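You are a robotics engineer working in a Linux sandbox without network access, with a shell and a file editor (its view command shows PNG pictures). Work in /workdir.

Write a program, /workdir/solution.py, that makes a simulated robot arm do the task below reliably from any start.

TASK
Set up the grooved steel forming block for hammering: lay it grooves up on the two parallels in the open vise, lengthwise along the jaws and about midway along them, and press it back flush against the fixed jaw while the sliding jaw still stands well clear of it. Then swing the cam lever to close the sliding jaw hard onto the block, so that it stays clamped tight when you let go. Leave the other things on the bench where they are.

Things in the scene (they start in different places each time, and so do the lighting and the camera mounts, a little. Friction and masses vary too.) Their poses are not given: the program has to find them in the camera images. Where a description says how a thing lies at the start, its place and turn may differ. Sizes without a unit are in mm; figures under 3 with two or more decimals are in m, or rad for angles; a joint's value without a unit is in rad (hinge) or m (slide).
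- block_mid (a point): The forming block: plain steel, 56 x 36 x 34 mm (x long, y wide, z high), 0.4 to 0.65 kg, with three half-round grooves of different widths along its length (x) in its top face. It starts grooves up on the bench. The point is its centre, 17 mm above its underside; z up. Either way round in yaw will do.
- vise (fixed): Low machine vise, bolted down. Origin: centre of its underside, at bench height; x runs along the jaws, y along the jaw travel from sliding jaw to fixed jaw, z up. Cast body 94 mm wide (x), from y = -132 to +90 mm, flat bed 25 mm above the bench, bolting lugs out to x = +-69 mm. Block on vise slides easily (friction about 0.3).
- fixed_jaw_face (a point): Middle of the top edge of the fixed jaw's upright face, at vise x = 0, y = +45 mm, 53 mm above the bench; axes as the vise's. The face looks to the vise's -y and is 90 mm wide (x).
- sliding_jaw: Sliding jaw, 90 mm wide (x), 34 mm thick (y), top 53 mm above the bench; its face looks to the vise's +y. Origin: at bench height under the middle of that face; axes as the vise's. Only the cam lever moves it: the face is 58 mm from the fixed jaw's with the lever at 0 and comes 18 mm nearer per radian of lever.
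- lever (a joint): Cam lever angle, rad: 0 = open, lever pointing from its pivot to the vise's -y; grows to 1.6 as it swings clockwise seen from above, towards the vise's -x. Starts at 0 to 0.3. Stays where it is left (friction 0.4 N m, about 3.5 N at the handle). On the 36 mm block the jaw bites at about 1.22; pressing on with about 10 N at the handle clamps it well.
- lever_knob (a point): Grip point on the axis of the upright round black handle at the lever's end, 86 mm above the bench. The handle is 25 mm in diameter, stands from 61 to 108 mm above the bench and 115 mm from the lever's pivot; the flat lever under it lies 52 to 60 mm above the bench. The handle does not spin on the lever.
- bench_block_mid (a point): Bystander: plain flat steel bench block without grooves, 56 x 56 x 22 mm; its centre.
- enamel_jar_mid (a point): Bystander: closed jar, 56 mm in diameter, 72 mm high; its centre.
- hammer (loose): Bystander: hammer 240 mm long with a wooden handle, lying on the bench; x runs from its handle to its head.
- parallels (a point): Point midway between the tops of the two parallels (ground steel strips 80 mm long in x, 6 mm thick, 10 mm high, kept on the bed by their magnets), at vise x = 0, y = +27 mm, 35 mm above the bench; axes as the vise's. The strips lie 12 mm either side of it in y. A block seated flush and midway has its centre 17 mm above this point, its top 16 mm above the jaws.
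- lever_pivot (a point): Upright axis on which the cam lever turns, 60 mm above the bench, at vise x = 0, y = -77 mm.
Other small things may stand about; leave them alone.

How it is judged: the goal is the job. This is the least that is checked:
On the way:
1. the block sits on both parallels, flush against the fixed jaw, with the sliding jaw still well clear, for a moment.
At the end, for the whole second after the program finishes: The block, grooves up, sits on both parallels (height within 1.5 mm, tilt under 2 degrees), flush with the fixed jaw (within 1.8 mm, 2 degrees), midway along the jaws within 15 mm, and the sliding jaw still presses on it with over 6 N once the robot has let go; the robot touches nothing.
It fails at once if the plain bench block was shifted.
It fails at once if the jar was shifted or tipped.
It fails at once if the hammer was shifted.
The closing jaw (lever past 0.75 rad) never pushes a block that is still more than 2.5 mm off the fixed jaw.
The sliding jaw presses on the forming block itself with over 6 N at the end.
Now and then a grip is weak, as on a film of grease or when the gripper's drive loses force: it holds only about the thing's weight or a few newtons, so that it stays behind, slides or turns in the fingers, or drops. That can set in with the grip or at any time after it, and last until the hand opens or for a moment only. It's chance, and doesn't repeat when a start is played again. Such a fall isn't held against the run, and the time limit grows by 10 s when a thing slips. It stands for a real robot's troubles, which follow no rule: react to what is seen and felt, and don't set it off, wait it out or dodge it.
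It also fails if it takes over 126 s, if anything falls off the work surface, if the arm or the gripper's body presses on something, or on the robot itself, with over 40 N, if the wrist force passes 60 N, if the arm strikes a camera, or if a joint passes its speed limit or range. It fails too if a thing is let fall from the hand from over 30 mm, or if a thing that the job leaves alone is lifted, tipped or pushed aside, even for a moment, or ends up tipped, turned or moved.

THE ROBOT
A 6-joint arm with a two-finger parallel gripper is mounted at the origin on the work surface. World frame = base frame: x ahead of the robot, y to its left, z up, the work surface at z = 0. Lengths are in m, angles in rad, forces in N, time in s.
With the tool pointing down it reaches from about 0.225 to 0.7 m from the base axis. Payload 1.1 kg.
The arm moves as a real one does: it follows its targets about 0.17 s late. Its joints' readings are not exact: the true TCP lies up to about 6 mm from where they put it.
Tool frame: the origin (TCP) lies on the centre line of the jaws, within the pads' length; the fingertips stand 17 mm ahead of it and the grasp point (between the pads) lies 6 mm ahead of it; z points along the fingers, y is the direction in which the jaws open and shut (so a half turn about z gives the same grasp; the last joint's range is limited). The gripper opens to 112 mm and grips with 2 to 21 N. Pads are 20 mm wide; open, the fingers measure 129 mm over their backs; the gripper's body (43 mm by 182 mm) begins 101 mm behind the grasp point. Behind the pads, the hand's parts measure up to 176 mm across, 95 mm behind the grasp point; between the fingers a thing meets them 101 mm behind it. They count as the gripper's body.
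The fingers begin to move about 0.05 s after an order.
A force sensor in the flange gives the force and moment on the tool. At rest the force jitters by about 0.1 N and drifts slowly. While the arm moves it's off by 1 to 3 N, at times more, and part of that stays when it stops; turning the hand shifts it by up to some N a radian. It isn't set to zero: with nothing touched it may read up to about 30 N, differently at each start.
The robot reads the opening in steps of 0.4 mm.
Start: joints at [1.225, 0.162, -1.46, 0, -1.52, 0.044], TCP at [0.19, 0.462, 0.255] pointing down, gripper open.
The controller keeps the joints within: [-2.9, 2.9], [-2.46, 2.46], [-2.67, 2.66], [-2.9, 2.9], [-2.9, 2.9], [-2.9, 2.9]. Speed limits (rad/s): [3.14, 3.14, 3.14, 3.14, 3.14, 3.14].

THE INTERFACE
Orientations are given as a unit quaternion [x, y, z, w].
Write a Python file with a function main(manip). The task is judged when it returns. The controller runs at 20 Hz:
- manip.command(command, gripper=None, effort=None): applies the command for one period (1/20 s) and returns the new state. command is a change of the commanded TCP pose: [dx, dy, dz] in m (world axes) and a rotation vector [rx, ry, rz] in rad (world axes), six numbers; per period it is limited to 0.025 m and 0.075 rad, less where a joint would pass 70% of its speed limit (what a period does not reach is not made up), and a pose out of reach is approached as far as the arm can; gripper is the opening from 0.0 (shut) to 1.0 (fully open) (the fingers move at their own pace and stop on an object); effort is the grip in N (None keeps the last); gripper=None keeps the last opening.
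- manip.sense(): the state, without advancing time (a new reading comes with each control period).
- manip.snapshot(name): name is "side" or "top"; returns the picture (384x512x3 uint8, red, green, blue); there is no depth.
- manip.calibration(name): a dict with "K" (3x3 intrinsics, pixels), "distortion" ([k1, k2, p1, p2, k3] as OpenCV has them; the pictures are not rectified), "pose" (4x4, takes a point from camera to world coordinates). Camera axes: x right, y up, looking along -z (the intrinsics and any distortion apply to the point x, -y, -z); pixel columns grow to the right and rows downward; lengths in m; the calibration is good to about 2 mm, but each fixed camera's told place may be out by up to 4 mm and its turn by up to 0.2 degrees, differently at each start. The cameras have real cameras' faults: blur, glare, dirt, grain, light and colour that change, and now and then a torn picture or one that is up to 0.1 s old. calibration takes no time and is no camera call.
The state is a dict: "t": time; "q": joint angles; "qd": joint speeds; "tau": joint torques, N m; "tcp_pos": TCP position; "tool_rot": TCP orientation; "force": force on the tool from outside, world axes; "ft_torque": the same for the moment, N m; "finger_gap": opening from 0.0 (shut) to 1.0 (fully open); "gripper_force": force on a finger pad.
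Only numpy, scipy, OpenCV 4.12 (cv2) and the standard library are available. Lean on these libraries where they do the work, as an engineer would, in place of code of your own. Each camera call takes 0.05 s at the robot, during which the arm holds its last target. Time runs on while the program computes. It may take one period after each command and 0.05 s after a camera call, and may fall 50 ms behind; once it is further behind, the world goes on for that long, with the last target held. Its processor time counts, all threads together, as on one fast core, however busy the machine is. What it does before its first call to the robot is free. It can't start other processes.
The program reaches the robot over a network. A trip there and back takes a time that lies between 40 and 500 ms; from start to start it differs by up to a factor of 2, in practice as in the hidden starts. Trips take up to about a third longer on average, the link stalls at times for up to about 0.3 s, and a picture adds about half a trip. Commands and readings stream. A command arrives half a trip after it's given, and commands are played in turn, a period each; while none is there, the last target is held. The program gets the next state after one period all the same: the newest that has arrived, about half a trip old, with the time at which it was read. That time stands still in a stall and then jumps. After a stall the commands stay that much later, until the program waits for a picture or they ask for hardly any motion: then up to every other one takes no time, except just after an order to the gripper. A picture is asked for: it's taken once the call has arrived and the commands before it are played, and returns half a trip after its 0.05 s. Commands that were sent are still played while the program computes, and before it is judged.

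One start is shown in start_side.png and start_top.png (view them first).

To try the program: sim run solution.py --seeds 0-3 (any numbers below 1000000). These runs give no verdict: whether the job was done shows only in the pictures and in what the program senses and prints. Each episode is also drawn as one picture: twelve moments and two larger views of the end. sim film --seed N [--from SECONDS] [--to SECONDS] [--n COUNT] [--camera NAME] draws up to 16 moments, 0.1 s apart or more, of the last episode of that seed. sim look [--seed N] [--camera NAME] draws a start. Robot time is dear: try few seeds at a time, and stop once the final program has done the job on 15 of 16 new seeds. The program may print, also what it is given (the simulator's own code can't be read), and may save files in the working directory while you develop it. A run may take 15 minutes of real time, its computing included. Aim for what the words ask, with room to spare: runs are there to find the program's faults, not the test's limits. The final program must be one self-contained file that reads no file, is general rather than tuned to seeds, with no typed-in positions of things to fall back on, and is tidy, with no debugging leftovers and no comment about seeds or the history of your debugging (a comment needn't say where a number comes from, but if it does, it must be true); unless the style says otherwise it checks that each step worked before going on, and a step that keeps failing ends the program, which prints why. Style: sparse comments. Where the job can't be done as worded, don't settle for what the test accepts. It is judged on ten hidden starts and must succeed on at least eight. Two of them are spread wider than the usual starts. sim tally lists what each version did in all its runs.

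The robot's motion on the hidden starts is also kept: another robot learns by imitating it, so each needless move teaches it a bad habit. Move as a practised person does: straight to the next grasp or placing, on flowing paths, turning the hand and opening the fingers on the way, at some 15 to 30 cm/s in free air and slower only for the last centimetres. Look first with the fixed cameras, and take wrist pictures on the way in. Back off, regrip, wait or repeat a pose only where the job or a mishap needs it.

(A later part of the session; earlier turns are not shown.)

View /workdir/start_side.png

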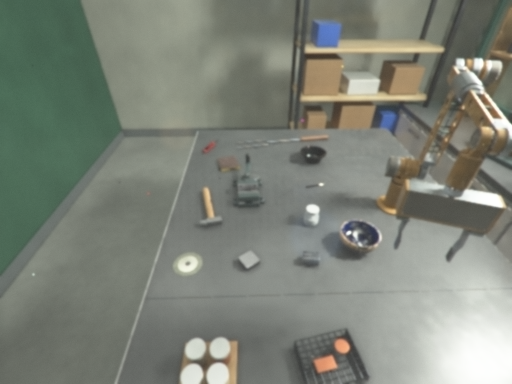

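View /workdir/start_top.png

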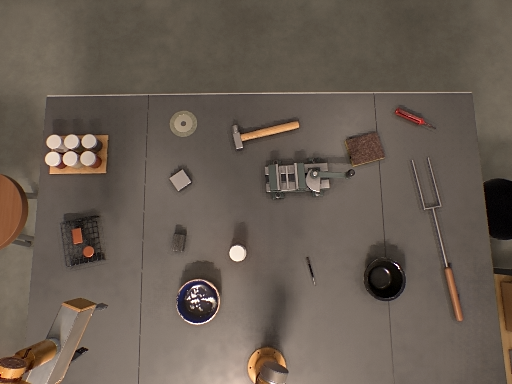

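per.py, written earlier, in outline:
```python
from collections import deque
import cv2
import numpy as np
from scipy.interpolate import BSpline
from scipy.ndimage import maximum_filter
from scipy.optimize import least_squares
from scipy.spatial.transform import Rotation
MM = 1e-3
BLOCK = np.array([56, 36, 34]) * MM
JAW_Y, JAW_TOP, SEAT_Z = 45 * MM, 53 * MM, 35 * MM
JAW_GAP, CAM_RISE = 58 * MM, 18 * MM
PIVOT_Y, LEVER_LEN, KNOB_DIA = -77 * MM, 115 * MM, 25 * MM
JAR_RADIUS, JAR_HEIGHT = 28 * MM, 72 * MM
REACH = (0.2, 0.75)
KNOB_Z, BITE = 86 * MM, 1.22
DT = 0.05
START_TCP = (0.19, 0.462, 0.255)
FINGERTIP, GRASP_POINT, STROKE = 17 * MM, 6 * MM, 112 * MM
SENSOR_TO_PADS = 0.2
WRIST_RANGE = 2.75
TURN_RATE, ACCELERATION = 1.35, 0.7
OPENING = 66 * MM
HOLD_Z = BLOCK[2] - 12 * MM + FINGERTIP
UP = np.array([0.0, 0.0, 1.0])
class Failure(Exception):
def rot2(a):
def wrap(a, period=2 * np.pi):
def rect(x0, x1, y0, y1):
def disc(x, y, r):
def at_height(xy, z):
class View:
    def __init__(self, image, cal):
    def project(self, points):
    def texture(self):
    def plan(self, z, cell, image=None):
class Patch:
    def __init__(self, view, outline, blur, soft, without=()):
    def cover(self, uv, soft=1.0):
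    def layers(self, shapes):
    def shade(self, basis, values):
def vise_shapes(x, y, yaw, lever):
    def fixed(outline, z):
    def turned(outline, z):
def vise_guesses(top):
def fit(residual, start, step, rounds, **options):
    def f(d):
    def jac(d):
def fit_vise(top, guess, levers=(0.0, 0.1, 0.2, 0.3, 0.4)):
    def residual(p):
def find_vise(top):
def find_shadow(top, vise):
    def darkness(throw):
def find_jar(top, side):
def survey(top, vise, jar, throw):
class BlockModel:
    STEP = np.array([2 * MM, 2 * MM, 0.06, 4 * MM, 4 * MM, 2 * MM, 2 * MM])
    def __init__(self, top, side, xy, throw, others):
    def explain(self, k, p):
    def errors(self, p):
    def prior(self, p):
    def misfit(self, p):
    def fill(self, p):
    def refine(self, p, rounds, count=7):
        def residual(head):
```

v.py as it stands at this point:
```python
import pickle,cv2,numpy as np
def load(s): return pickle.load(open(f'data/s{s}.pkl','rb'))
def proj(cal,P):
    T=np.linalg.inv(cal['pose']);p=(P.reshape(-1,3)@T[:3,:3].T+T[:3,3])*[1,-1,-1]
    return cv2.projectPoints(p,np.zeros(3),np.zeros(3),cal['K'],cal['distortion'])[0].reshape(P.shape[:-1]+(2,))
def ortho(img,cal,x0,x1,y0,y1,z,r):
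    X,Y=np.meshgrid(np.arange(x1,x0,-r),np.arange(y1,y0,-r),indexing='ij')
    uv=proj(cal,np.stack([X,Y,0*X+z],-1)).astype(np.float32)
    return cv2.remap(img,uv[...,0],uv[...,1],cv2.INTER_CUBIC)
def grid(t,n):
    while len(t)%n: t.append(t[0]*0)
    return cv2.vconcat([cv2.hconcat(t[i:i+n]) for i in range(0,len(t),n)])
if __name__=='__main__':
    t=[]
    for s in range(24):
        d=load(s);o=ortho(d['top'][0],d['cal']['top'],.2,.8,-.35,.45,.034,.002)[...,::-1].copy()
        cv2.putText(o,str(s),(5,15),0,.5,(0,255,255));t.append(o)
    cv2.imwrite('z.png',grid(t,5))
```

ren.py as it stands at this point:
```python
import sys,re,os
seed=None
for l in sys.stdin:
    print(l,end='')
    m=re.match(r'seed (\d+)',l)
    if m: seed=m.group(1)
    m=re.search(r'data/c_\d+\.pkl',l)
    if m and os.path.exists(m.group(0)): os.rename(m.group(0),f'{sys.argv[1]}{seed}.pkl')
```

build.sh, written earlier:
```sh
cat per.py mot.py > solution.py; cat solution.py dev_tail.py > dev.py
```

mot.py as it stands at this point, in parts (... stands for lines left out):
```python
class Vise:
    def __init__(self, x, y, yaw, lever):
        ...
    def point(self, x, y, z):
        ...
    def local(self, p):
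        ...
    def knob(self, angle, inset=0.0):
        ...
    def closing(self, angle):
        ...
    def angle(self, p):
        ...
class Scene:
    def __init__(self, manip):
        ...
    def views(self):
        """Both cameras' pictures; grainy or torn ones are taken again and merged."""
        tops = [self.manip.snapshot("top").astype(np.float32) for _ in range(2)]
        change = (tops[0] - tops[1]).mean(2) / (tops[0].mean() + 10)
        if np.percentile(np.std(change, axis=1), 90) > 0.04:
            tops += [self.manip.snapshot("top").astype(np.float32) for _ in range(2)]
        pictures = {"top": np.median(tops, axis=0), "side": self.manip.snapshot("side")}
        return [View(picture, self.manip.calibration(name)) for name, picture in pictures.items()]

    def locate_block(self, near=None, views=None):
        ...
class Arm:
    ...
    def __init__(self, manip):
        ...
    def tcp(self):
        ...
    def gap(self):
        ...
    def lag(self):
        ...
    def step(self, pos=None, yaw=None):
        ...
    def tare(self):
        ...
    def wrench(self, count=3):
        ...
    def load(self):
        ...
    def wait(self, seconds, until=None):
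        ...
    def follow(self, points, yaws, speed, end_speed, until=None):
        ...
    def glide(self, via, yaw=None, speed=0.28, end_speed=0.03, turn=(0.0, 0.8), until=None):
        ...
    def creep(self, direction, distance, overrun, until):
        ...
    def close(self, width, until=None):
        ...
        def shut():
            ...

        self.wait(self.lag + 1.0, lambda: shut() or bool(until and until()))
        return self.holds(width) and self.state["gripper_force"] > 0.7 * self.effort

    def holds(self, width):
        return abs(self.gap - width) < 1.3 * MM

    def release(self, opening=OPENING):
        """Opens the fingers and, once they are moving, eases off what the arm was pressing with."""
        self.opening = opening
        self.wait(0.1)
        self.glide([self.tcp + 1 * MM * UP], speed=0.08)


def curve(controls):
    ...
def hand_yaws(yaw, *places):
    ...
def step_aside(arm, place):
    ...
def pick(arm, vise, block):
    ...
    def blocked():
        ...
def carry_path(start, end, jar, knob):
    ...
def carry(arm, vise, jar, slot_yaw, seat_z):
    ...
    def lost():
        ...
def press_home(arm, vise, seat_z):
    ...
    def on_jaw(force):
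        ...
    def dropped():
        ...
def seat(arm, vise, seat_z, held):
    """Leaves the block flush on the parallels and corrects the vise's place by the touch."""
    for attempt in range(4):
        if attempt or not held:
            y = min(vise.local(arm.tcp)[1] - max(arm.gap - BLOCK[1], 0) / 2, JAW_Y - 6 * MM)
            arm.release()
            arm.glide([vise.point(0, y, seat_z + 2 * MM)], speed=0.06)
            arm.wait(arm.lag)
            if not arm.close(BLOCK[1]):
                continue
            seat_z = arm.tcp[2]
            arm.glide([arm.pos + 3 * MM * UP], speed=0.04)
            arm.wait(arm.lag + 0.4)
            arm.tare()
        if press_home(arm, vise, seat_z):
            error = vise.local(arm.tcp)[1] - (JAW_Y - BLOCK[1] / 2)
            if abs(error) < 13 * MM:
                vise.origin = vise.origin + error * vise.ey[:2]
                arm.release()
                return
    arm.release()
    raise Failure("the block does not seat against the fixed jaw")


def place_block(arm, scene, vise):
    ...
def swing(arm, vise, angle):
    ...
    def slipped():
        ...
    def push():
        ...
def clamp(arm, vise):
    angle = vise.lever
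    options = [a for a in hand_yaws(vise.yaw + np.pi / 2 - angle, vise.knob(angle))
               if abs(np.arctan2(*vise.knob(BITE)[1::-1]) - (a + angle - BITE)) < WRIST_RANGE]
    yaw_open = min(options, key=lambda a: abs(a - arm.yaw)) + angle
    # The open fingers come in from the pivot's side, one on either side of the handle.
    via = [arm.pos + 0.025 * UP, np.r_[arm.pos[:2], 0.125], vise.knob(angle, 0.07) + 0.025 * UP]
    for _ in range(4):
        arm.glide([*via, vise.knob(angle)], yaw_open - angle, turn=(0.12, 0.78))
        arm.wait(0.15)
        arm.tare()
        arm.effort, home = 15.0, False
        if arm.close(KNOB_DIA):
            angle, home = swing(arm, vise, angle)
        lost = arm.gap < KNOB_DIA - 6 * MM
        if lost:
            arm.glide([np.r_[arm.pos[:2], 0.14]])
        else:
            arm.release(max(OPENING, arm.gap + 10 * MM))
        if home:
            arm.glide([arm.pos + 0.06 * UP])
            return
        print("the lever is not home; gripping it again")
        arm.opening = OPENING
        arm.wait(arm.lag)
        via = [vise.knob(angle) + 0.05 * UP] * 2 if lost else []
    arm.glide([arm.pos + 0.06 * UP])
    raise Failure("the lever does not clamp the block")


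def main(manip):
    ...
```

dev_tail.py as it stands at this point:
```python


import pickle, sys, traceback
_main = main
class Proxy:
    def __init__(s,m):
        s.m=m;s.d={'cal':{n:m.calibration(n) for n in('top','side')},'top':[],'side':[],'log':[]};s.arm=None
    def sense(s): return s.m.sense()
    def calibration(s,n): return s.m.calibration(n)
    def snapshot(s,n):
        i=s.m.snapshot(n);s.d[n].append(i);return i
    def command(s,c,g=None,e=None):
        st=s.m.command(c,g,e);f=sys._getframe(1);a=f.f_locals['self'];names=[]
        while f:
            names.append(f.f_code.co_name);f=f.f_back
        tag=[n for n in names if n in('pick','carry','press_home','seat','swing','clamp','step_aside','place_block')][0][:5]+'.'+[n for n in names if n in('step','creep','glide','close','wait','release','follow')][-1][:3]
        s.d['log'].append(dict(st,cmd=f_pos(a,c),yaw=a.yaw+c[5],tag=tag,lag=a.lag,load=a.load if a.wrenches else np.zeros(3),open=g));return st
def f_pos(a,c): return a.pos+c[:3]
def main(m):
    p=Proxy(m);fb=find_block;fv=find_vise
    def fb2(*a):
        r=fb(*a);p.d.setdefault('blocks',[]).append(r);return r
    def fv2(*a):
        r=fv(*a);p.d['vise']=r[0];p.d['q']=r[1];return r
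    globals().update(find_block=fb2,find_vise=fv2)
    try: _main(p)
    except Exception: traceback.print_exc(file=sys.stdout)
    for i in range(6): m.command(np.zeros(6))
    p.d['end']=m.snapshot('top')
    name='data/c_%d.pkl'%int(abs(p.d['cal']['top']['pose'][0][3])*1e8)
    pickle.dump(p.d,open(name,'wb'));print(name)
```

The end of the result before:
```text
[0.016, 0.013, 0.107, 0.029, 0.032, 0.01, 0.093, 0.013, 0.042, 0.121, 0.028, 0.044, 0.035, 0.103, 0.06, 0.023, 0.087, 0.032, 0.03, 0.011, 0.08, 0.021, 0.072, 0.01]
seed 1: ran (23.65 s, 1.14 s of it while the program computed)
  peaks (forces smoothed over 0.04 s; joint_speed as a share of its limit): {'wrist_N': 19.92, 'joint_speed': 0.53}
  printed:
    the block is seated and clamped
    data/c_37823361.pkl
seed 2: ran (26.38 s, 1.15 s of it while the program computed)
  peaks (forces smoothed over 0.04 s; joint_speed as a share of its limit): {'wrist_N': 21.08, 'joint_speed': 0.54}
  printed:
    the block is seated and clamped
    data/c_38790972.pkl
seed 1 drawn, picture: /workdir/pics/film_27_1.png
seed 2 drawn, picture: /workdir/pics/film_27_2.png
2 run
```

```bash
cd /workdir; cat > show.py <<'E'
import pickle,sys,numpy as np
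from scipy.spatial.transform import Rotation
np.set_printoptions(suppress=True,linewidth=200)
d=pickle.load(open(sys.argv[1],'rb'));k=int(sys.argv[2]);tags=sys.argv[3:]
v=d['vise'];c,s=np.cos(v[2]),np.sin(v[2]);R=np.array([[c,-s,0],[s,c,0],[0,0,1]]);o=np.r_[v[:2],0]
L=d['log'];print(v,d['blocks'])
F=lambda a,n=1:' '.join('%6.*f'%(n,x) for x in a)
for i,l in enumerate(L):
    if (i%k==0 or i+1==len(L) or L[i+1]['tag']!=l['tag']) and (not tags or any(l['tag'].startswith(t) for t in tags)):
        print('%4d %-9s %5.2f'%(i,l['tag'],l['t']),'p',F((l['tcp_pos']-o)@R*1e3),'|c',F((l['cmd']-o)@R*1e3),'%5.2f'%l['yaw'],'|f',F(l['load']@R),'|g %.1f %.1f'%(l['finger_gap']*112,l['gripper_force']),'%.2f'%l['lag'])
E
python3 show.py logs/r1.pkl 4; python3 show.py logs/r2.pkl 4 press seat swing clamp
```

View /workdir/pics/film_27_1.png

```text
[0.60734079 0.09714021 0.21738903 0.23506549] [(np.float64(-4.432236703163924), array([ 0.46193108,  0.2166921 ,  0.76659873,  0.00881707, -0.03380043,  0.00425137, -0.00143467]))]
   0 pick.gli   2.64 p -330.3  445.7  252.5 |c -328.3  445.5  254.7  1.18 |f    0.0    0.0    0.0 |g 112.1 0.0 0.60
   4 pick.gli   2.81 p -330.3  445.7  252.5 |c -325.2  441.2  253.4  1.18 |f   -0.2   -0.2   -1.7 |g 112.1 0.0 0.60
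   8 pick.gli   2.98 p -330.3  445.7  252.5 |c -308.9  418.3  245.9  1.16 |f   -0.1   -0.2   -1.7 |g 111.7 0.0 0.60
  12 pick.gli   3.23 p -328.9  444.9  253.9 |c -279.2  376.7  231.4  1.10 |f   -0.1   -0.2   -2.1 |g 83.0 0.0 0.60
  16 pick.gli   3.41 p -321.1  436.4  252.0 |c -248.2  333.2  214.7  1.03 |f   -0.2   -0.1   -1.8 |g 66.9 0.0 0.60
  20 pick.gli   3.64 p -294.9  400.6  240.1 |c -217.6  290.3  196.1  0.95 |f   -0.3   -0.0   -1.4 |g 66.1 0.0 0.55
  24 pick.gli   3.85 p -264.8  357.3  225.5 |c -187.6  248.2  174.7  0.88 |f   -0.2   -0.2   -2.2 |g 66.1 0.0 0.55
  28 pick.gli   3.98 p -248.5  333.1  215.3 |c -158.8  207.8  148.9  0.81 |f   -0.2   -0.3   -2.7 |g 66.1 0.0 0.53
  32 pick.gli   4.15 p -222.9  297.6  201.8 |c -133.0  171.6  115.1  0.77 |f   -0.2   -0.2   -2.2 |g 66.1 0.0 0.55
  36 pick.gli   4.45 p -178.5  235.0  169.8 |c -118.4  151.2   74.9  0.77 |f   -0.2   -0.2   -1.6 |g 66.1 0.0 0.55
  40 pick.gli   4.62 p -153.7  200.1  145.7 |c -116.3  148.3   51.3  0.77 |f   -0.2   -0.2   -0.5 |g 66.1 0.0 0.55
  44 pick.gli   4.84 p -127.3  163.4  106.3 |c -116.2  148.1   40.6  0.77 |f   -0.2   -0.3   -1.4 |g 66.1 0.0 0.55
  45 pick.gli   4.89 p -122.7  158.1   96.5 |c -116.2  148.1   39.0  0.77 |f   -0.2   -0.3   -1.4 |g 66.1 0.0 0.55
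  48 pick.wai   5.04 p -116.9  148.8   71.4 |c -116.2  148.1   39.0  0.77 |f    0.1   -0.1   -0.4 |g 66.1 0.0 0.55
  52 pick.clo   5.23 p -115.9  147.0   51.3 |c -116.2  148.1   39.0  0.77 |f   -0.0   -0.0   -0.2 |g 66.1 0.0 0.55
  56 pick.clo   5.42 p -116.8  147.1   41.8 |c -116.2  148.1   39.0  0.77 |f   -0.0    0.0   -0.8 |g 66.1 0.0 0.55
  60 pick.clo   5.63 p -115.9  147.8   40.0 |c -116.2  148.1   39.0  0.77 |f    0.0    0.0   -0.3 |g 50.4 0.3 0.55
  64 pick.clo   5.84 p -114.5  148.8   39.9 |c -116.2  148.1   39.0  0.77 |f    0.6   -1.6    0.1 |g 35.8 20.9 0.55
  65 pick.clo   5.89 p -114.5  148.8   39.9 |c -116.2  148.1   39.0  0.77 |f    0.7   -1.2    0.7 |g 35.8 20.9 0.55
  68 carry.gli  6.04 p -115.0  148.9   40.0 |c -116.2  148.1   45.5  0.77 |f    1.5   -0.8    0.5 |g 35.8 20.9 0.55
  72 carry.gli  6.24 p -115.4  148.9   40.0 |c -115.1  146.8   77.1  0.75 |f    1.6   -0.7    0.5 |g 35.8 20.9 0.55
  76 carry.gli  6.42 p -116.2  148.9   40.0 |c -104.9  135.5  104.4  0.66 |f    1.7   -0.6    0.0 |g 35.8 20.9 0.55
  80 carry.gli  6.62 p -125.6  146.8   47.8 |c  -77.5  104.8  113.6  0.50 |f    0.9    0.1   -4.7 |g 35.8 20.9 0.55
  84 carry.gli  6.84 p -115.8  147.1   84.5 |c  -44.5   67.9  114.0  0.32 |f    0.1    0.1   -4.9 |g 35.8 20.9 0.55
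  88 carry.gli  7.03 p -100.2  128.8  105.6 |c  -16.2   36.2  112.8  0.22 |f   -0.1    0.5   -5.1 |g 35.8 20.9 0.55
  92 carry.gli  7.23 p  -68.4   96.2  111.9 |c   -2.7   21.1  108.5  0.22 |f   -0.0    0.2   -4.6 |g 35.8 20.9 0.55
  96 carry.gli  7.42 p  -43.1   64.2  112.2 |c   -0.1   18.2  100.2  0.22 |f    0.1   -0.1   -4.6 |g 35.8 20.9 0.55
 100 carry.gli  7.63 p  -15.9   34.3  110.2 |c   -0.0   18.1   95.9  0.22 |f    0.3   -0.3   -5.2 |g 35.8 20.9 0.60
 104 carry.cre  7.84 p   -3.9   21.5  105.0 |c   -0.0   18.1   92.9  0.22 |f    0.2   -0.2    0.4 |g 35.8 20.9 0.60
 108 carry.cre  8.04 p   -0.8   19.4   99.1 |c   -0.0   18.1   89.9  0.22 |f    0.1   -0.0   -0.0 |g 35.8 20.9 0.60
 112 carry.cre  8.23 p    1.2   19.1   97.1 |c   -0.0   18.1   86.9  0.22 |f    0.0    0.1    0.4 |g 35.8 20.9 0.60
 116 carry.cre  8.44 p    1.4   18.8   94.0 |c   -0.0   18.1   83.9  0.22 |f    0.0    0.1    0.3 |g 35.8 20.9 0.60
 120 carry.cre  8.59 p    1.0   18.7   92.5 |c   -0.0   18.1   80.9  0.22 |f   -0.1    0.1    0.9 |g 35.8 20.9 0.60
 122 carry.cre  8.72 p    1.0   18.7   92.4 |c   -0.0   18.1   79.4  0.22 |f   -0.1    0.4    3.5 |g 35.8 20.9 0.60
 124 carry.wai  8.82 p    1.4   18.6   92.3 |c   -0.0   18.1   79.4  0.22 |f   -1.1    0.8    7.3 |g 35.8 20.9 0.60
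 128 carry.wai  9.02 p    1.4   18.1   91.6 |c   -0.0   18.1   79.4  0.22 |f   -3.6    1.2   13.3 |g 35.8 21.1 0.60
 132 carry.gli  9.23 p    2.1   17.3   90.6 |c    0.0   17.6   88.0  0.22 |f   -5.1    0.8   16.1 |g 35.8 21.3 0.60
 136 carry.gli  9.45 p    2.4   17.2   90.5 |c    0.0   14.2   96.4  0.22 |f   -5.2    0.8   17.3 |g 35.8 21.3 0.60
 138 carry.gli  9.53 p    2.4   17.2   90.5 |c    0.0   11.1   97.6  0.22 |f   -5.3    0.9   17.6 |g 35.8 21.3 0.60
 140 carry.wai  9.63 p    2.3   17.2   90.5 |c    0.0   11.1   97.6  0.22 |f   -4.9    0.9   17.4 |g 35.8 21.2 0.60
 144 carry.wai  9.83 p    2.1   17.2   90.7 |c    0.0   11.1   97.6  0.22 |f   -0.3    0.8    9.7 |g 35.8 20.9 0.60
 148 carry.wai 10.01 p   -2.4   16.2   90.9 |c    0.0   11.1   97.6  0.22 |f    0.8    0.4    2.0 |g 35.8 20.9 0.60
 150 carry.wai 10.11 p   -3.2   13.8   91.3 |c    0.0   11.1   97.6  0.22 |f    0.3    0.4    0.4 |g 35.8 20.8 0.60
 152 carry.cre 10.19 p   -2.6   11.7   92.7 |c    0.0   11.1   96.1  0.22 |f   -0.1    0.1    0.3 |g 35.8 20.8 0.60
 156 carry.cre 10.45 p   -0.5   10.3   97.0 |c    0.0   11.1   93.2  0.22 |f    0.0   -0.1   -0.1 |g 35.8 20.8 0.60
 160 carry.cre 10.60 p   -0.1   11.6   97.6 |c    0.0   11.1   90.3  0.22 |f   -0.0    0.0   -0.2 |g 35.8 20.8 0.60
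 164 carry.cre 10.83 p    0.7   12.6   97.6 |c    0.0   11.1   87.4  0.22 |f   -0.0    0.2   -0.4 |g 35.8 20.8 0.60
 168 carry.cre 11.04 p    2.4   12.0   96.6 |c    0.0   11.1   84.5  0.22 |f   -0.1    0.1   -0.0 |g 35.8 20.8 0.60
 172 carry.cre 11.22 p    0.7   12.0   92.1 |c    0.0   11.1   81.6  0.22 |f    0.0    0.1    0.0 |g 35.8 20.8 0.60
 176 carry.cre 11.45 p   -0.5   12.0   87.7 |c    0.0   11.1   78.7  0.22 |f   -0.1    0.1    0.0 |g 35.8 20.8 0.60
 177 carry.cre 11.47 p   -0.4   12.0   87.4 |c    0.0   11.1   77.9  0.22 |f   -0.1    0.1    0.3 |g 35.8 20.8 0.60
 180 press.cre 11.63 p    1.1   11.7   84.8 |c    0.0   13.1   77.9  0.22 |f   -0.1    0.1    0.2 |g 35.8 20.8 0.60
 184 press.cre 11.82 p    0.2   11.6   82.1 |c    0.0   15.8   77.9  0.22 |f   -0.0    0.1   -0.4 |g 35.8 20.8 0.60
 188 press.cre 12.03 p    0.2   11.6   79.2 |c    0.0   18.4   77.9  0.22 |f   -0.1    0.1    0.0 |g 35.8 20.8 0.60
 192 press.cre 12.24 p    0.3   11.8   78.5 |c    0.0   21.1   77.9  0.22 |f    0.0    0.0    0.0 |g 35.8 20.8 0.60
 196 press.cre 12.43 p    0.2   14.0   78.3 |c    0.0   23.7   77.9  0.22 |f   -0.0   -0.0    0.4 |g 35.8 20.8 0.60
 200 press.cre 12.63 p    0.2   14.4   78.5 |c    0.0   25.7   77.5  0.22 |f    0.0   -2.4    1.0 |g 35.8 20.8 0.60
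 204 press.cre 12.82 p   -0.1   14.7   78.6 |c    0.0   25.7   75.9  0.22 |f    0.1   -6.7    1.5 |g 35.8 20.8 0.60
 208 press.cre 13.02 p   -0.2   15.0   78.8 |c    0.0   25.7   74.2  0.22 |f    0.0   -8.9    1.7 |g 35.8 20.8 0.60
 212 press.cre 13.24 p   -0.2   15.2   79.0 |c    0.0   25.7   72.6  0.22 |f    0.1  -10.4    2.7 |g 35.8 20.9 0.60
 216 press.cre 13.44 p   -0.2   15.2   78.7 |c    0.0   25.7   70.9  0.22 |f   -0.0  -10.6    3.0 |g 35.8 20.9 0.60
 220 press.cre 13.64 p   -0.2   15.2   77.7 |c    0.0   25.7   69.2  0.22 |f    0.1  -10.6    3.1 |g 35.8 20.9 0.60
 224 press.cre 13.82 p   -0.2   15.2   76.3 |c    0.0   25.7   67.6  0.22 |f    0.0  -10.5    2.4 |g 35.8 20.9 0.60
 228 press.cre 14.03 p   -0.3   15.2   74.5 |c    0.0   25.7   65.9  0.22 |f   -0.1  -10.6    2.3 |g 35.8 20.9 0.60
 232 press.cre 14.24 p   -0.3   15.2   74.3 |c    0.0   25.7   64.3  0.22 |f   -1.0  -10.5    5.1 |g 35.8 20.9 0.60
 236 press.cre 14.43 p   -0.2   15.3   74.3 |c    0.0   25.7   62.6  0.22 |f   -2.4  -10.5    7.4 |g 35.8 20.9 0.60
 238 press.cre 14.45 p   -0.2   15.3   74.3 |c    0.0   25.7   61.8  0.22 |f   -2.9  -10.6    8.0 |g 35.8 20.9 0.60
 240 seat.rel  14.64 p   -0.2   15.3   74.3 |c    0.0   25.7   61.8  0.22 |f   -3.3  -10.6    8.6 |g 35.8 20.9 0.60
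 244 seat.rel  14.84 p    0.1   15.6   73.9 |c   -0.1   18.9   70.7  0.22 |f   -5.1  -10.5   11.6 |g 35.8 20.9 0.60
 247 seat.rel  15.00 p    0.5   15.9   73.5 |c   -0.2   15.3   75.3  0.22 |f   -5.4  -10.1   13.1 |g 35.8 21.0 0.60
 248 clamp.gli 15.04 p    2.0   16.6   72.4 |c   -0.2   15.3   76.6  0.22 |f   -5.4   -9.9   13.4 |g 37.4 3.1 0.60
 252 clamp.gli 15.24 p    1.5   27.0   67.3 |c   -0.3   13.5   97.7  0.22 |f    0.0   -2.9    5.8 |g 61.4 0.0 0.60
 256 clamp.gli 15.41 p   -2.2   27.0   67.6 |c   -1.7   -5.9  114.0  0.32 |f   -0.2    0.2    4.2 |g 65.7 0.0 0.60
 260 clamp.gli 15.57 p   -2.3   19.6   72.2 |c   -3.9  -38.1  118.0  0.59 |f   -0.2    0.1    3.9 |g 66.1 0.0 0.60
 264 clamp.gli 15.82 p   -0.6   13.8   96.7 |c   -6.1  -65.0  118.0  0.85 |f   -0.2    0.2    3.6 |g 66.1 0.0 0.60
 268 clamp.gli 15.97 p   -0.7    1.4  111.1 |c   -8.7  -91.4  116.2  1.12 |f   -0.2    0.4    4.4 |g 66.1 0.0 0.60
 272 clamp.gli 16.23 p   -3.6  -37.5  118.7 |c  -12.4 -121.3  112.3  1.38 |f   -0.1    0.1    4.1 |g 66.1 0.0 0.60
 276 clamp.gli 16.44 p   -6.1  -68.5  121.4 |c  -18.8 -162.3  103.8  1.55 |f   -0.2    0.0    4.8 |g 66.1 0.0 0.60
 280 clamp.gli 16.63 p   -8.7  -93.2  120.1 |c  -23.6 -186.7   96.8  1.55 |f   -0.2    0.1    4.5 |g 66.1 0.0 0.60
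 284 clamp.gli 16.82 p  -11.5 -119.2  116.4 |c  -26.1 -197.6   93.1  1.55 |f   -0.1    0.2    4.7 |g 66.1 0.0 0.60
 286 clamp.gli 16.93 p  -14.7 -142.1  112.1 |c  -26.8 -200.6   92.0  1.55 |f   -0.2    0.2    4.1 |g 66.1 0.0 0.60
 288 clamp.wai 17.02 p  -17.8 -158.6  108.4 |c  -26.8 -200.6   92.0  1.55 |f   -0.2    0.0    5.0 |g 66.1 0.0 0.60
 289 clamp.wai 17.07 p  -19.9 -168.3  106.4 |c  -26.8 -200.6   92.0  1.55 |f   -0.2    0.1    5.5 |g 66.1 0.0 0.60
 292 clamp.clo 17.23 p  -23.6 -186.5  100.8 |c  -26.8 -200.6   92.0  1.55 |f    0.0   -0.2   -0.4 |g 66.1 0.0 0.60
 296 clamp.clo 17.41 p  -25.9 -196.4   95.2 |c  -26.8 -200.6   92.0  1.55 |f   -0.1   -0.2   -0.8 |g 66.1 0.0 0.60
 300 clamp.clo 17.62 p  -26.6 -199.5   92.9 |c  -26.8 -200.6   92.0  1.55 |f    0.0   -0.1    0.2 |g 49.2 0.0 0.60
 304 clamp.clo 17.83 p  -25.9 -199.9   92.6 |c  -26.8 -200.6   92.0  1.55 |f   -0.0   -0.0   -0.1 |g 24.8 15.0 0.60
 306 clamp.clo 17.95 p  -25.9 -199.9   92.6 |c  -26.8 -200.6   92.0  1.55 |f   -0.1   -0.1    0.1 |g 24.8 15.0 0.60
 308 swing.fol 18.02 p  -25.9 -199.9   92.6 |c  -30.1 -199.7   92.0  1.52 |f   -0.1   -0.0    0.2 |g 24.8 15.0 0.60
 312 swing.fol 18.24 p  -25.9 -199.9   92.6 |c  -52.9 -190.9   92.0  1.31 |f   -0.1   -0.0    0.3 |g 24.8 15.0 0.60
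 316 swing.fol 18.44 p  -25.9 -199.9   92.6 |c  -77.4 -173.8   92.0  1.05 |f   -0.1   -0.0    0.3 |g 24.8 15.0 0.60
 320 swing.fol 18.63 p  -36.0 -197.0   92.6 |c  -96.4 -151.4   92.0  0.79 |f    0.3   -1.0    1.2 |g 24.8 15.0 0.60
 324 swing.fol 18.80 p  -56.1 -188.3   92.6 |c -104.9 -135.9   92.0  0.64 |f    0.3   -0.3    1.3 |g 24.8 15.0 0.60
 328 swing.fol 18.95 p  -73.9 -176.1   92.7 |c -108.0 -128.3   92.0  0.57 |f    0.2   -0.9    1.3 |g 24.8 15.0 0.60
 332 swing.ste 19.15 p  -92.9 -156.0   92.8 |c -109.1 -124.8   92.0  0.57 |f   -0.1   -1.0   -0.1 |g 24.8 15.0 0.60
 336 swing.ste 19.43 p -104.3 -136.9   92.8 |c -110.2 -121.3   92.0  0.57 |f   -0.3   -1.2    0.7 |g 24.8 15.0 0.60
 340 swing.ste 19.63 p -106.9 -131.0   92.8 |c -111.3 -117.8   92.0  0.57 |f   -0.4   -1.6    0.2 |g 24.8 15.0 0.60
 344 swing.ste 19.84 p -108.4 -127.2   92.9 |c -112.3 -114.3   92.0  0.57 |f    0.8   -4.2   -0.4 |g 24.8 15.0 0.60
 348 swing.ste 20.05 p -108.7 -126.5   92.9 |c -113.1 -111.9   92.0  0.57 |f    2.8   -8.5   -2.8 |g 24.8 15.0 0.60
 350 swing.ste 20.11 p -108.7 -126.4   92.9 |c -113.2 -111.4   92.0  0.57 |f    3.9   -9.9   -4.1 |g 24.8 15.0 0.60
 352 clamp.rel 20.21 p -108.8 -126.2   92.9 |c -113.2 -111.4   92.0  0.57 |f    4.5  -10.8   -4.8 |g 24.8 15.0 0.60
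 356 clamp.rel 20.42 p -109.0 -125.8   92.9 |c -110.4 -121.1   93.3  0.57 |f    6.0  -13.2   -6.5 |g 24.8 15.0 0.60
 359 clamp.rel 20.57 p -109.4 -125.3   92.9 |c -108.8 -126.2   93.9  0.57 |f    7.4  -15.0   -7.9 |g 26.0 8.1 0.60
 360 clamp.gli 20.59 p -109.7 -124.4   92.9 |c -108.8 -126.2   95.5  0.57 |f    7.5  -14.7   -7.4 |g 27.9 7.0 0.60
 364 clamp.gli 20.82 p -113.8 -113.4   92.1 |c -108.8 -126.2  118.5  0.57 |f    2.5   -6.0   -1.5 |g 57.0 0.0 0.60
 368 clamp.gli 21.02 p -109.6 -117.9   94.1 |c -108.8 -126.2  141.7  0.57 |f   -0.1    0.0   -0.1 |g 65.7 0.0 0.60
 372 clamp.gli 21.20 p -109.4 -124.9   98.1 |c -108.8 -126.2  152.3  0.57 |f   -0.1   -0.2   -0.6 |g 66.1 0.0 0.60
 373 clamp.gli 21.30 p -109.8 -125.0  102.8 |c -108.8 -126.2  153.9  0.57 |f   -0.2   -0.2   -0.9 |g 66.1 0.0 0.60
[ 0.4776465  -0.13159759 -0.23319026  0.0904577 ] [(np.float64(-4.866207008744462), array([0.48418754, 0.34324498, 0.04539447, 0.03506459, 0.00122539, 0.00364178, 0.00453065]))]
 152 press.cre 12.47 p    0.2   17.3   84.9 |c    0.0   19.1   77.9 -0.23 |f   -0.1    0.0    0.4 |g 35.8 21.0 0.70
 156 press.cre 12.66 p   -0.0   17.3   82.5 |c    0.0   21.4   77.9 -0.23 |f   -0.0    0.1    0.1 |g 35.8 21.0 0.70
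 160 press.cre 12.82 p   -0.0   17.3   80.7 |c    0.0   23.7   77.9 -0.23 |f   -0.0   -0.0    0.9 |g 35.8 21.0 0.70
 164 press.cre 13.04 p   -0.2   17.3   78.6 |c    0.0   25.9   77.9 -0.23 |f    0.0    0.1    0.7 |g 35.8 21.0 0.70
 168 press.cre 13.22 p   -0.1   18.9   78.5 |c    0.0   28.2   77.9 -0.23 |f   -0.0   -0.0    0.7 |g 35.8 21.0 0.70
 172 press.cre 13.43 p   -0.2   21.4   78.4 |c    0.0   30.5   77.9 -0.23 |f   -0.0    0.0    0.6 |g 35.8 21.0 0.70
 176 press.cre 13.64 p   -0.1   21.6   78.6 |c    0.0   32.8   77.9 -0.23 |f    0.0   -2.0    0.2 |g 35.8 21.0 0.70
 180 press.cre 13.86 p   -0.2   21.8   78.6 |c    0.0   32.8   76.5 -0.23 |f    0.2   -6.0   -0.1 |g 35.8 21.0 0.70
 184 press.cre 14.03 p   -0.2   21.9   78.6 |c    0.0   32.8   75.1 -0.23 |f    0.5   -9.4   -0.3 |g 35.8 21.0 0.70
 188 press.cre 14.15 p   -0.2   22.0   78.7 |c    0.0   32.8   73.7 -0.23 |f    0.6  -11.2   -0.1 |g 35.8 21.0 0.70
 192 press.cre 14.44 p   -0.2   22.1   78.7 |c    0.0   32.8   72.3 -0.23 |f    0.7  -12.8    0.1 |g 35.8 21.0 0.70
 196 press.cre 14.62 p   -0.2   22.1   78.7 |c    0.0   32.8   70.8 -0.23 |f    0.9  -13.6    2.1 |g 35.8 21.0 0.70
 200 press.cre 14.81 p   -0.1   22.1   78.5 |c    0.0   32.8   69.4 -0.23 |f    0.1  -13.4    4.3 |g 35.8 21.0 0.70
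 204 press.cre 15.06 p    0.1   22.1   76.8 |c    0.0   32.8   68.0 -0.23 |f   -0.5  -13.5    4.7 |g 35.8 21.0 0.70
 208 press.cre 15.23 p    0.1   22.1   75.6 |c    0.0   32.8   66.6 -0.23 |f   -0.4  -13.6    4.8 |g 35.8 21.0 0.70
 212 press.cre 15.47 p    0.3   22.0   75.3 |c    0.0   32.8   65.2 -0.23 |f   -1.1  -13.5    6.5 |g 35.8 21.0 0.70
 213 press.cre 15.52 p    0.3   22.0   75.3 |c    0.0   32.8   64.8 -0.23 |f   -1.6  -13.4    7.6 |g 35.8 21.0 0.70
 216 seat.rel  15.65 p    0.3   22.0   75.2 |c    0.0   31.7   66.0 -0.23 |f   -2.9  -13.3   10.3 |g 35.8 21.0 0.70
 220 seat.rel  15.86 p    0.3   22.0   75.2 |c    0.2   24.3   73.8 -0.23 |f   -4.5  -13.1   13.3 |g 35.8 21.0 0.70
 222 seat.rel  15.96 p    0.3   22.0   75.2 |c    0.3   22.0   76.2 -0.23 |f   -5.4  -13.0   14.9 |g 35.8 21.0 0.70
 224 clamp.gli 16.06 p    0.3   22.0   75.2 |c    0.3   22.0   80.5 -0.23 |f   -6.2  -13.0   16.8 |g 35.8 21.0 0.70
 228 clamp.gli 16.26 p    2.9   26.2   72.2 |c    0.1   17.8  104.0 -0.23 |f   -5.1  -11.7   14.9 |g 45.2 2.6 0.70
 232 clamp.gli 16.45 p    0.7   34.4   70.4 |c   -0.6   -7.8  116.1 -0.05 |f   -0.1   -0.2    5.8 |g 64.9 0.0 0.70
 236 clamp.gli 16.61 p   -2.2   29.4   71.3 |c   -1.4  -35.6  118.3  0.21 |f   -0.1    0.2    5.5 |g 66.1 0.0 0.70
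 240 clamp.gli 16.77 p   -2.1   23.6   77.4 |c   -2.2  -59.8  118.0  0.48 |f   -0.1    0.1    4.5 |g 66.1 0.0 0.70
 244 clamp.gli 17.00 p    0.1   19.4  102.1 |c   -3.2  -83.7  116.4  0.74 |f   -0.1    0.2    4.9 |g 66.1 0.0 0.70
 248 clamp.gli 17.25 p   -0.5  -11.2  116.6 |c   -4.4 -110.1  113.2  1.01 |f   -0.2    0.2    5.8 |g 66.1 0.0 0.70
 252 clamp.gli 17.46 p   -1.5  -40.1  119.7 |c   -6.6 -147.6  106.2  1.25 |f   -0.1    0.0    5.5 |g 66.1 0.0 0.75
 256 clamp.gli 17.66 p   -2.4  -65.6  120.6 |c   -8.8 -177.8   98.2  1.25 |f   -0.1   -0.0    5.7 |g 66.1 0.0 0.75
 260 clamp.gli 17.85 p   -3.4  -88.1  118.9 |c   -9.9 -191.5   93.8  1.25 |f   -0.2   -0.1    4.7 |g 66.1 0.0 0.75
 263 clamp.gli 17.91 p   -3.6  -95.1  118.1 |c  -10.4 -196.5   92.0  1.25 |f   -0.0   -0.1    6.2 |g 66.1 0.0 0.75
 264 clamp.wai 17.96 p   -3.7 -101.1  117.2 |c  -10.4 -196.5   92.0  1.25 |f   -0.1   -0.1    6.2 |g 66.1 0.0 0.75
 266 clamp.wai 18.15 p   -5.1 -133.2  111.8 |c  -10.4 -196.5   92.0  1.25 |f   -0.1   -0.1    6.1 |g 66.1 0.0 0.75
 268 clamp.clo 18.22 p   -5.9 -146.0  109.1 |c  -10.4 -196.5   92.0  1.25 |f   -0.0    0.1   -0.5 |g 66.1 0.0 0.75
 272 clamp.clo 18.47 p   -9.4 -181.8  100.0 |c  -10.4 -196.5   92.0  1.25 |f    0.0   -0.1   -0.1 |g 66.1 0.0 0.75
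 276 clamp.clo 18.56 p   -9.9 -188.0   97.2 |c  -10.4 -196.5   92.0  1.25 |f    0.1   -0.1   -0.9 |g 66.1 0.0 0.75
 280 clamp.clo 18.86 p  -10.5 -195.6   92.9 |c  -10.4 -196.5   92.0  1.25 |f    0.0   -0.0   -0.4 |g 50.4 0.0 0.75
 284 clamp.clo 18.97 p  -12.5 -195.6   92.5 |c  -10.4 -196.5   92.0  1.25 |f   -2.9    0.3    0.9 |g 35.8 2.0 0.75
 288 clamp.clo 19.25 p  -11.7 -196.2   92.6 |c  -10.4 -196.5   92.0  1.25 |f   -4.1    0.4    1.2 |g 24.8 15.0 0.75
 292 swing.fol 19.34 p  -11.6 -196.2   92.6 |c  -23.2 -194.6   92.0  1.13 |f   -4.2    0.4    1.6 |g 24.8 15.0 0.75
 296 swing.fol 19.67 p  -11.2 -196.2   92.5 |c  -51.6 -184.7   92.0  0.87 |f   -5.1    0.8    2.0 |g 24.8 15.0 0.75
 300 swing.fol 19.86 p  -11.1 -196.2   92.5 |c  -76.6 -167.7   92.0  0.61 |f   -5.5    1.2    2.9 |g 24.8 15.0 0.75
 304 swing.fol 20.05 p  -12.1 -195.7   92.5 |c  -96.2 -145.0   92.0  0.35 |f   -2.8    0.3    0.7 |g 24.8 15.1 0.75
 308 swing.fol 20.25 p  -38.2 -191.2   92.6 |c -104.9 -129.2   92.0  0.19 |f    0.4   -2.3   -2.0 |g 24.8 15.0 0.75
 312 swing.fol 20.32 p  -48.8 -187.5   92.6 |c -108.0 -121.5   92.0  0.12 |f   -1.2   -6.2   -2.4 |g 24.8 15.0 0.75
 316 swing.ste 20.60 p  -80.3 -168.5   92.7 |c -108.9 -118.7   92.0  0.12 |f   -2.7   -6.8   -2.2 |g 24.8 15.0 0.75
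 320 swing.ste 20.82 p  -97.7 -149.9   92.8 |c -109.7 -116.0   92.0  0.12 |f   -4.5   -9.0   -1.2 |g 24.8 14.9 0.80
 324 swing.ste 21.05 p -106.7 -135.8   92.8 |c -110.5 -113.5   92.0  0.12 |f   -6.8  -10.0    0.8 |g 24.8 14.9 0.80
 328 swing.ste 21.22 p -109.1 -131.0   92.8 |c -111.2 -111.3   92.0  0.12 |f   -7.7  -10.5    2.0 |g 24.8 14.9 0.80
 332 swing.ste 21.39 p -110.1 -128.9   92.8 |c -111.7 -109.6   92.0  0.12 |f   -7.4  -11.4    1.2 |g 24.8 15.0 0.80
 336 swing.ste 21.66 p -111.3 -125.4   92.8 |c -112.1 -108.1   92.0  0.12 |f   -7.2  -11.2    1.2 |g 24.8 15.0 0.80
 340 swing.ste 21.86 p -112.0 -122.8   92.7 |c -112.6 -106.6   92.0  0.12 |f   -7.4  -10.5    1.4 |g 24.8 15.0 0.80
 344 swing.ste 22.02 p -112.5 -120.9   92.7 |c -113.1 -105.0   92.0  0.12 |f   -7.4  -10.2    1.6 |g 24.8 15.0 0.80
 348 swing.ste 22.25 p -112.8 -119.9   92.7 |c -113.6 -103.4   92.0  0.12 |f   -7.2  -10.9    1.3 |g 24.8 15.0 0.80
 352 swing.ste 22.44 p -112.9 -119.7   92.7 |c -113.9 -102.6   92.0  0.12 |f   -6.5  -12.9    0.3 |g 24.8 15.0 0.80
 356 swing.ste 22.52 p -112.9 -119.6   92.7 |c -114.1 -101.8   92.0  0.12 |f   -6.2  -13.6   -0.5 |g 24.8 15.0 0.80
 360 clamp.rel 22.86 p -113.1 -119.2   92.7 |c -113.8 -106.9   92.5  0.12 |f   -5.4  -15.8   -1.7 |g 24.8 15.0 0.80
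 364 clamp.rel 22.98 p -113.1 -119.1   92.7 |c -113.1 -117.7   93.6  0.12 |f   -5.0  -17.8   -2.6 |g 24.8 15.0 0.80
 365 clamp.rel 23.02 p -113.2 -119.0   92.7 |c -113.0 -119.3   93.7  0.12 |f   -5.0  -17.9   -2.4 |g 24.8 15.0 0.80
 368 clamp.gli 23.19 p -113.2 -119.0   92.7 |c -113.0 -119.3  103.5  0.12 |f   -5.1  -18.3   -2.3 |g 24.8 15.1 0.80
 372 clamp.gli 23.46 p -112.2 -109.4   92.4 |c -113.0 -119.3  132.2  0.12 |f   -4.3  -14.5   -1.6 |g 44.8 0.4 0.80
 376 clamp.gli 23.65 p -111.2 -108.9   93.6 |c -113.0 -119.3  147.9  0.12 |f   -0.1    0.1   -0.1 |g 64.9 0.0 0.80
 379 clamp.gli 23.76 p -111.7 -113.8   94.3 |c -113.0 -119.3  153.7  0.12 |f   -0.0   -0.0   -0.3 |g 65.7 0.0 0.80
```

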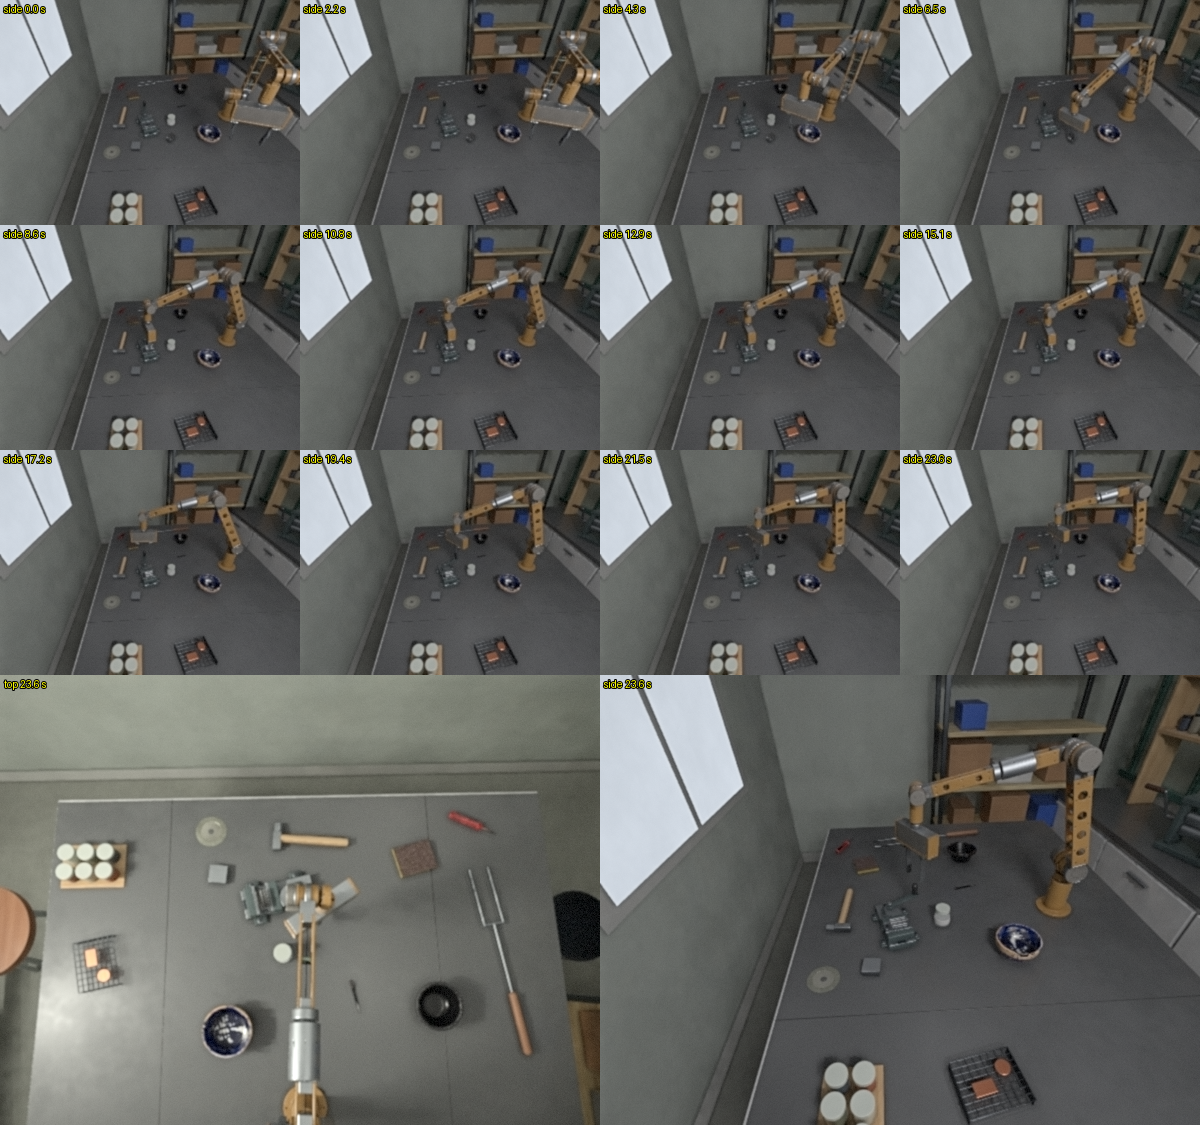

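```bash
cd /workdir; python3 - <<'E'
s=open('mot.py').read()
a=s.index("    def release(");b=s.index("def curve")
s=s[:a]+'''    def release(self, opening=OPENING, lean=0.0):
        """Eases off what the arm is pressing with, all but `lean`, so that it does not spring; then opens."""
        self.glide([self.tcp + lean], speed=0.08)
        self.wait(0.15)
        self.opening = opening
        self.wait(0.15)


'''+s[b:]
s=s.replace('''error * vise.ey[:2]
                arm.release()''','''error * vise.ey[:2]
                arm.release(lean=1 * MM * vise.ey)''')
s=s.replace("arm.release(max(OPENING, arm.gap + 10 * MM))","arm.release(max(OPENING, arm.gap + 10 * MM), 1 * MM * vise.closing(angle))")
s=s.replace("np.std(change, axis=1), 90) > 0.04","np.std(change, axis=1), 90) > 0.065")
open('mot.py','w').write(s)
s=open('dev_tail.py').read()
s=s.replace("        s.d['log'].append","        if tag=='carry.gli' and 'hand' not in s.d: pass\n        if tag=='pick.clo' and 'hand' not in s.d:\n            s.n=getattr(s,'n',0)+1\n            if s.n==6: s.d['hand']=s.m.snapshot('top');s.d['hand_s']=s.m.sense();s.d['hand_side']=s.m.snapshot('side');s.d['hand_s2']=s.m.sense()\n        s.d['log'].append")
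open('dev_tail.py','w').write(s)
E
cat > summ.py <<'E'
import pickle,sys,numpy as np,cv2
from per import *
import v
t=[]
for s in sys.argv[1:]:
    d=pickle.load(open(f'logs/r{s}.pkl','rb'));vi=d['vise'];R=rot2(vi[2]);L=d['log']
    loc=lambda p:(p[:2]-vi[:2])@R*1e3
    P=[l for l in L if l['tag'].startswith('press')];S=[l for l in L if l['tag'].startswith('swing')]
    b=d['blocks'][0][1]
    msg=f"{s} lever {vi[3]:.2f} q {d['q']:.2f} mis {d['blocks'][0][0]:.1f} off {(b[5:7]*1e3).round()} phi {wrap(b[2]-vi[2],np.pi):.2f} lag {L[-1]['lag']:.2f}"
    if P: msg+=f" seat {loc(P[-1]['tcp_pos']).round(1)-[0,27]} z {P[-1]['tcp_pos'][2]*1e3:.1f} load {P[-1]['load'].round()}"
    if S:
        x,y=loc(S[-1]['tcp_pos']);msg+=f" knob {x:.0f} {y:.0f} maxlat {max(np.hypot(*l['load'][:2]) for l in S):.0f}"
    print(msg,'jawhit' if any(l['tag']=='carry.wai' for l in L) else '')
    top=View(d['end'],d['cal']['top'])
    X,Y=np.meshgrid(np.arange(60,-60,-.33),np.arange(70,-40,-.33),indexing='ij')
    W=np.stack([X,Y],-1)*MM@R.T+vi[:2]
    uv=top.project(at_height(W.reshape(-1,2),.069)).reshape(W.shape).astype(np.float32)
    o=cv2.remap(top.image,uv,None,cv2.INTER_CUBIC);o=np.clip(o/o.mean()*125,0,255).astype(np.uint8)[...,::-1].copy()
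    cv2.rectangle(o,(int(25/.33),int(32/.33)),(int(61/.33),int(88/.33)),(0,0,255));cv2.putText(o,s,(5,20),0,.7,(0,255,255));t.append(o)
cv2.imwrite('z.png',v.grid(t,min(6,len(t))))
E
sh build.sh; sim run dev.py --seeds 3-8 | python3 ren.py logs/r; python3 summ.py 1 2 3 4 5 6 7 8
```

View /workdir/z.png

```text
seed 3: ran (31.37 s, 1.15 s of it while the program computed)
  peaks (forces smoothed over 0.04 s; joint_speed as a share of its limit): {'wrist_N': 12.21, 'joint_speed': 0.3}
  printed:
    stopped: the block does not seat against the fixed jaw
    data/c_40117216.pkl
seed 4: ran (23.31 s, 1.11 s of it while the program computed)
  peaks (forces smoothed over 0.04 s; joint_speed as a share of its limit): {'wrist_N': 24.52, 'joint_speed': 0.56}
  printed:
    the block is seated and clamped
    data/c_37887954.pkl
seed 5: ran (26.35 s, 1.18 s of it while the program computed)
  peaks (forces smoothed over 0.04 s; joint_speed as a share of its limit): {'wrist_N': 23.18, 'joint_speed': 0.58}
  printed:
    the block is seated and clamped
    data/c_38714842.pkl
seed 6: ran (28.51 s, 1.17 s of it while the program computed)
  peaks (forces smoothed over 0.04 s; joint_speed as a share of its limit): {'wrist_N': 21.43, 'joint_speed': 0.58}
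  printed:
    the block is seated and clamped
    data/c_41519942.pkl
seed 7: ran (32.02 s, 2.86 s of it while the program computed)
  peaks (forces smoothed over 0.04 s; joint_speed as a share of its limit): {'wrist_N': 19.48, 'joint_speed': 0.54}
  printed:
    the block slipped out of the fingers
    the block is seated and clamped
    data/c_37553271.pkl
seed 8: ran (26.63 s, 1.0 s of it while the program computed)
  peaks (forces smoothed over 0.04 s; joint_speed as a share of its limit): {'wrist_N': 21.33, 'joint_speed': 0.54}
  printed:
    the block is seated and clamped
    data/c_40919221.pkl
seed 3 drawn, picture: /workdir/pics/film_33_3.png
seed 4 drawn, picture: /workdir/pics/film_33_4.png
seed 5 drawn, picture: /workdir/pics/film_33_5.png
seed 6 drawn, picture: /workdir/pics/film_33_6.png
seed 7 drawn, picture: /workdir/pics/film_33_7.png
seed 8 drawn, picture: /workdir/pics/film_33_8.png
6 run
1 lever 0.24 q 0.57 mis -4.4 off [ 4. -1.] phi 0.55 lag 0.60 seat [ -0.2 -11.7] z 74.3 load [ -1. -11.   8.] knob -109 -126 maxlat 11 jawhit
2 lever 0.09 q 0.69 mis -4.9 off [4. 5.] phi 0.28 lag 0.80 seat [ 0.3 -5. ] z 75.3 load [ -5. -13.   8.] knob -113 -120 maxlat 15 
3 lever -0.01 q 0.77 mis -4.8 off [2. 3.] phi -0.20 lag 0.60 seat [ 2.6 -0.3] z 80.8 load [-2. -8. -0.] 
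4 lever 0.20 q 0.75 mis -4.9 off [1. 2.] phi -1.11 lag 0.60 seat [-0.2 -2.1] z 75.1 load [ -8. -10.   8.] knob -106 -117 maxlat 12 
5 lever 0.17 q 0.66 mis -4.1 off [1. 3.] phi -1.17 lag 0.80 seat [ 0.4 -3.7] z 74.7 load [ -8. -14.   8.] knob -108 -118 maxlat 11 
6 lever 0.19 q 0.77 mis -4.6 off [1. 4.] phi -1.25 lag 0.75 seat [ 0.7 -1.2] z 74.9 load [ -5. -12.   8.] knob -110 -115 maxlat 12 
7 lever 0.05 q 0.72 mis -3.8 off [2. 2.] phi -1.52 lag 0.75 seat [ 1.  -1.8] z 75.0 load [ -7. -11.   8.] knob -107 -117 maxlat 11 
8 lever 0.26 q 0.77 mis -4.7 off [-3.  0.] phi 0.32 lag 0.85 seat [ 0.9 -1.5] z 75.0 load [ -2. -12.   8.] knob -109 -116 maxlat 12
```

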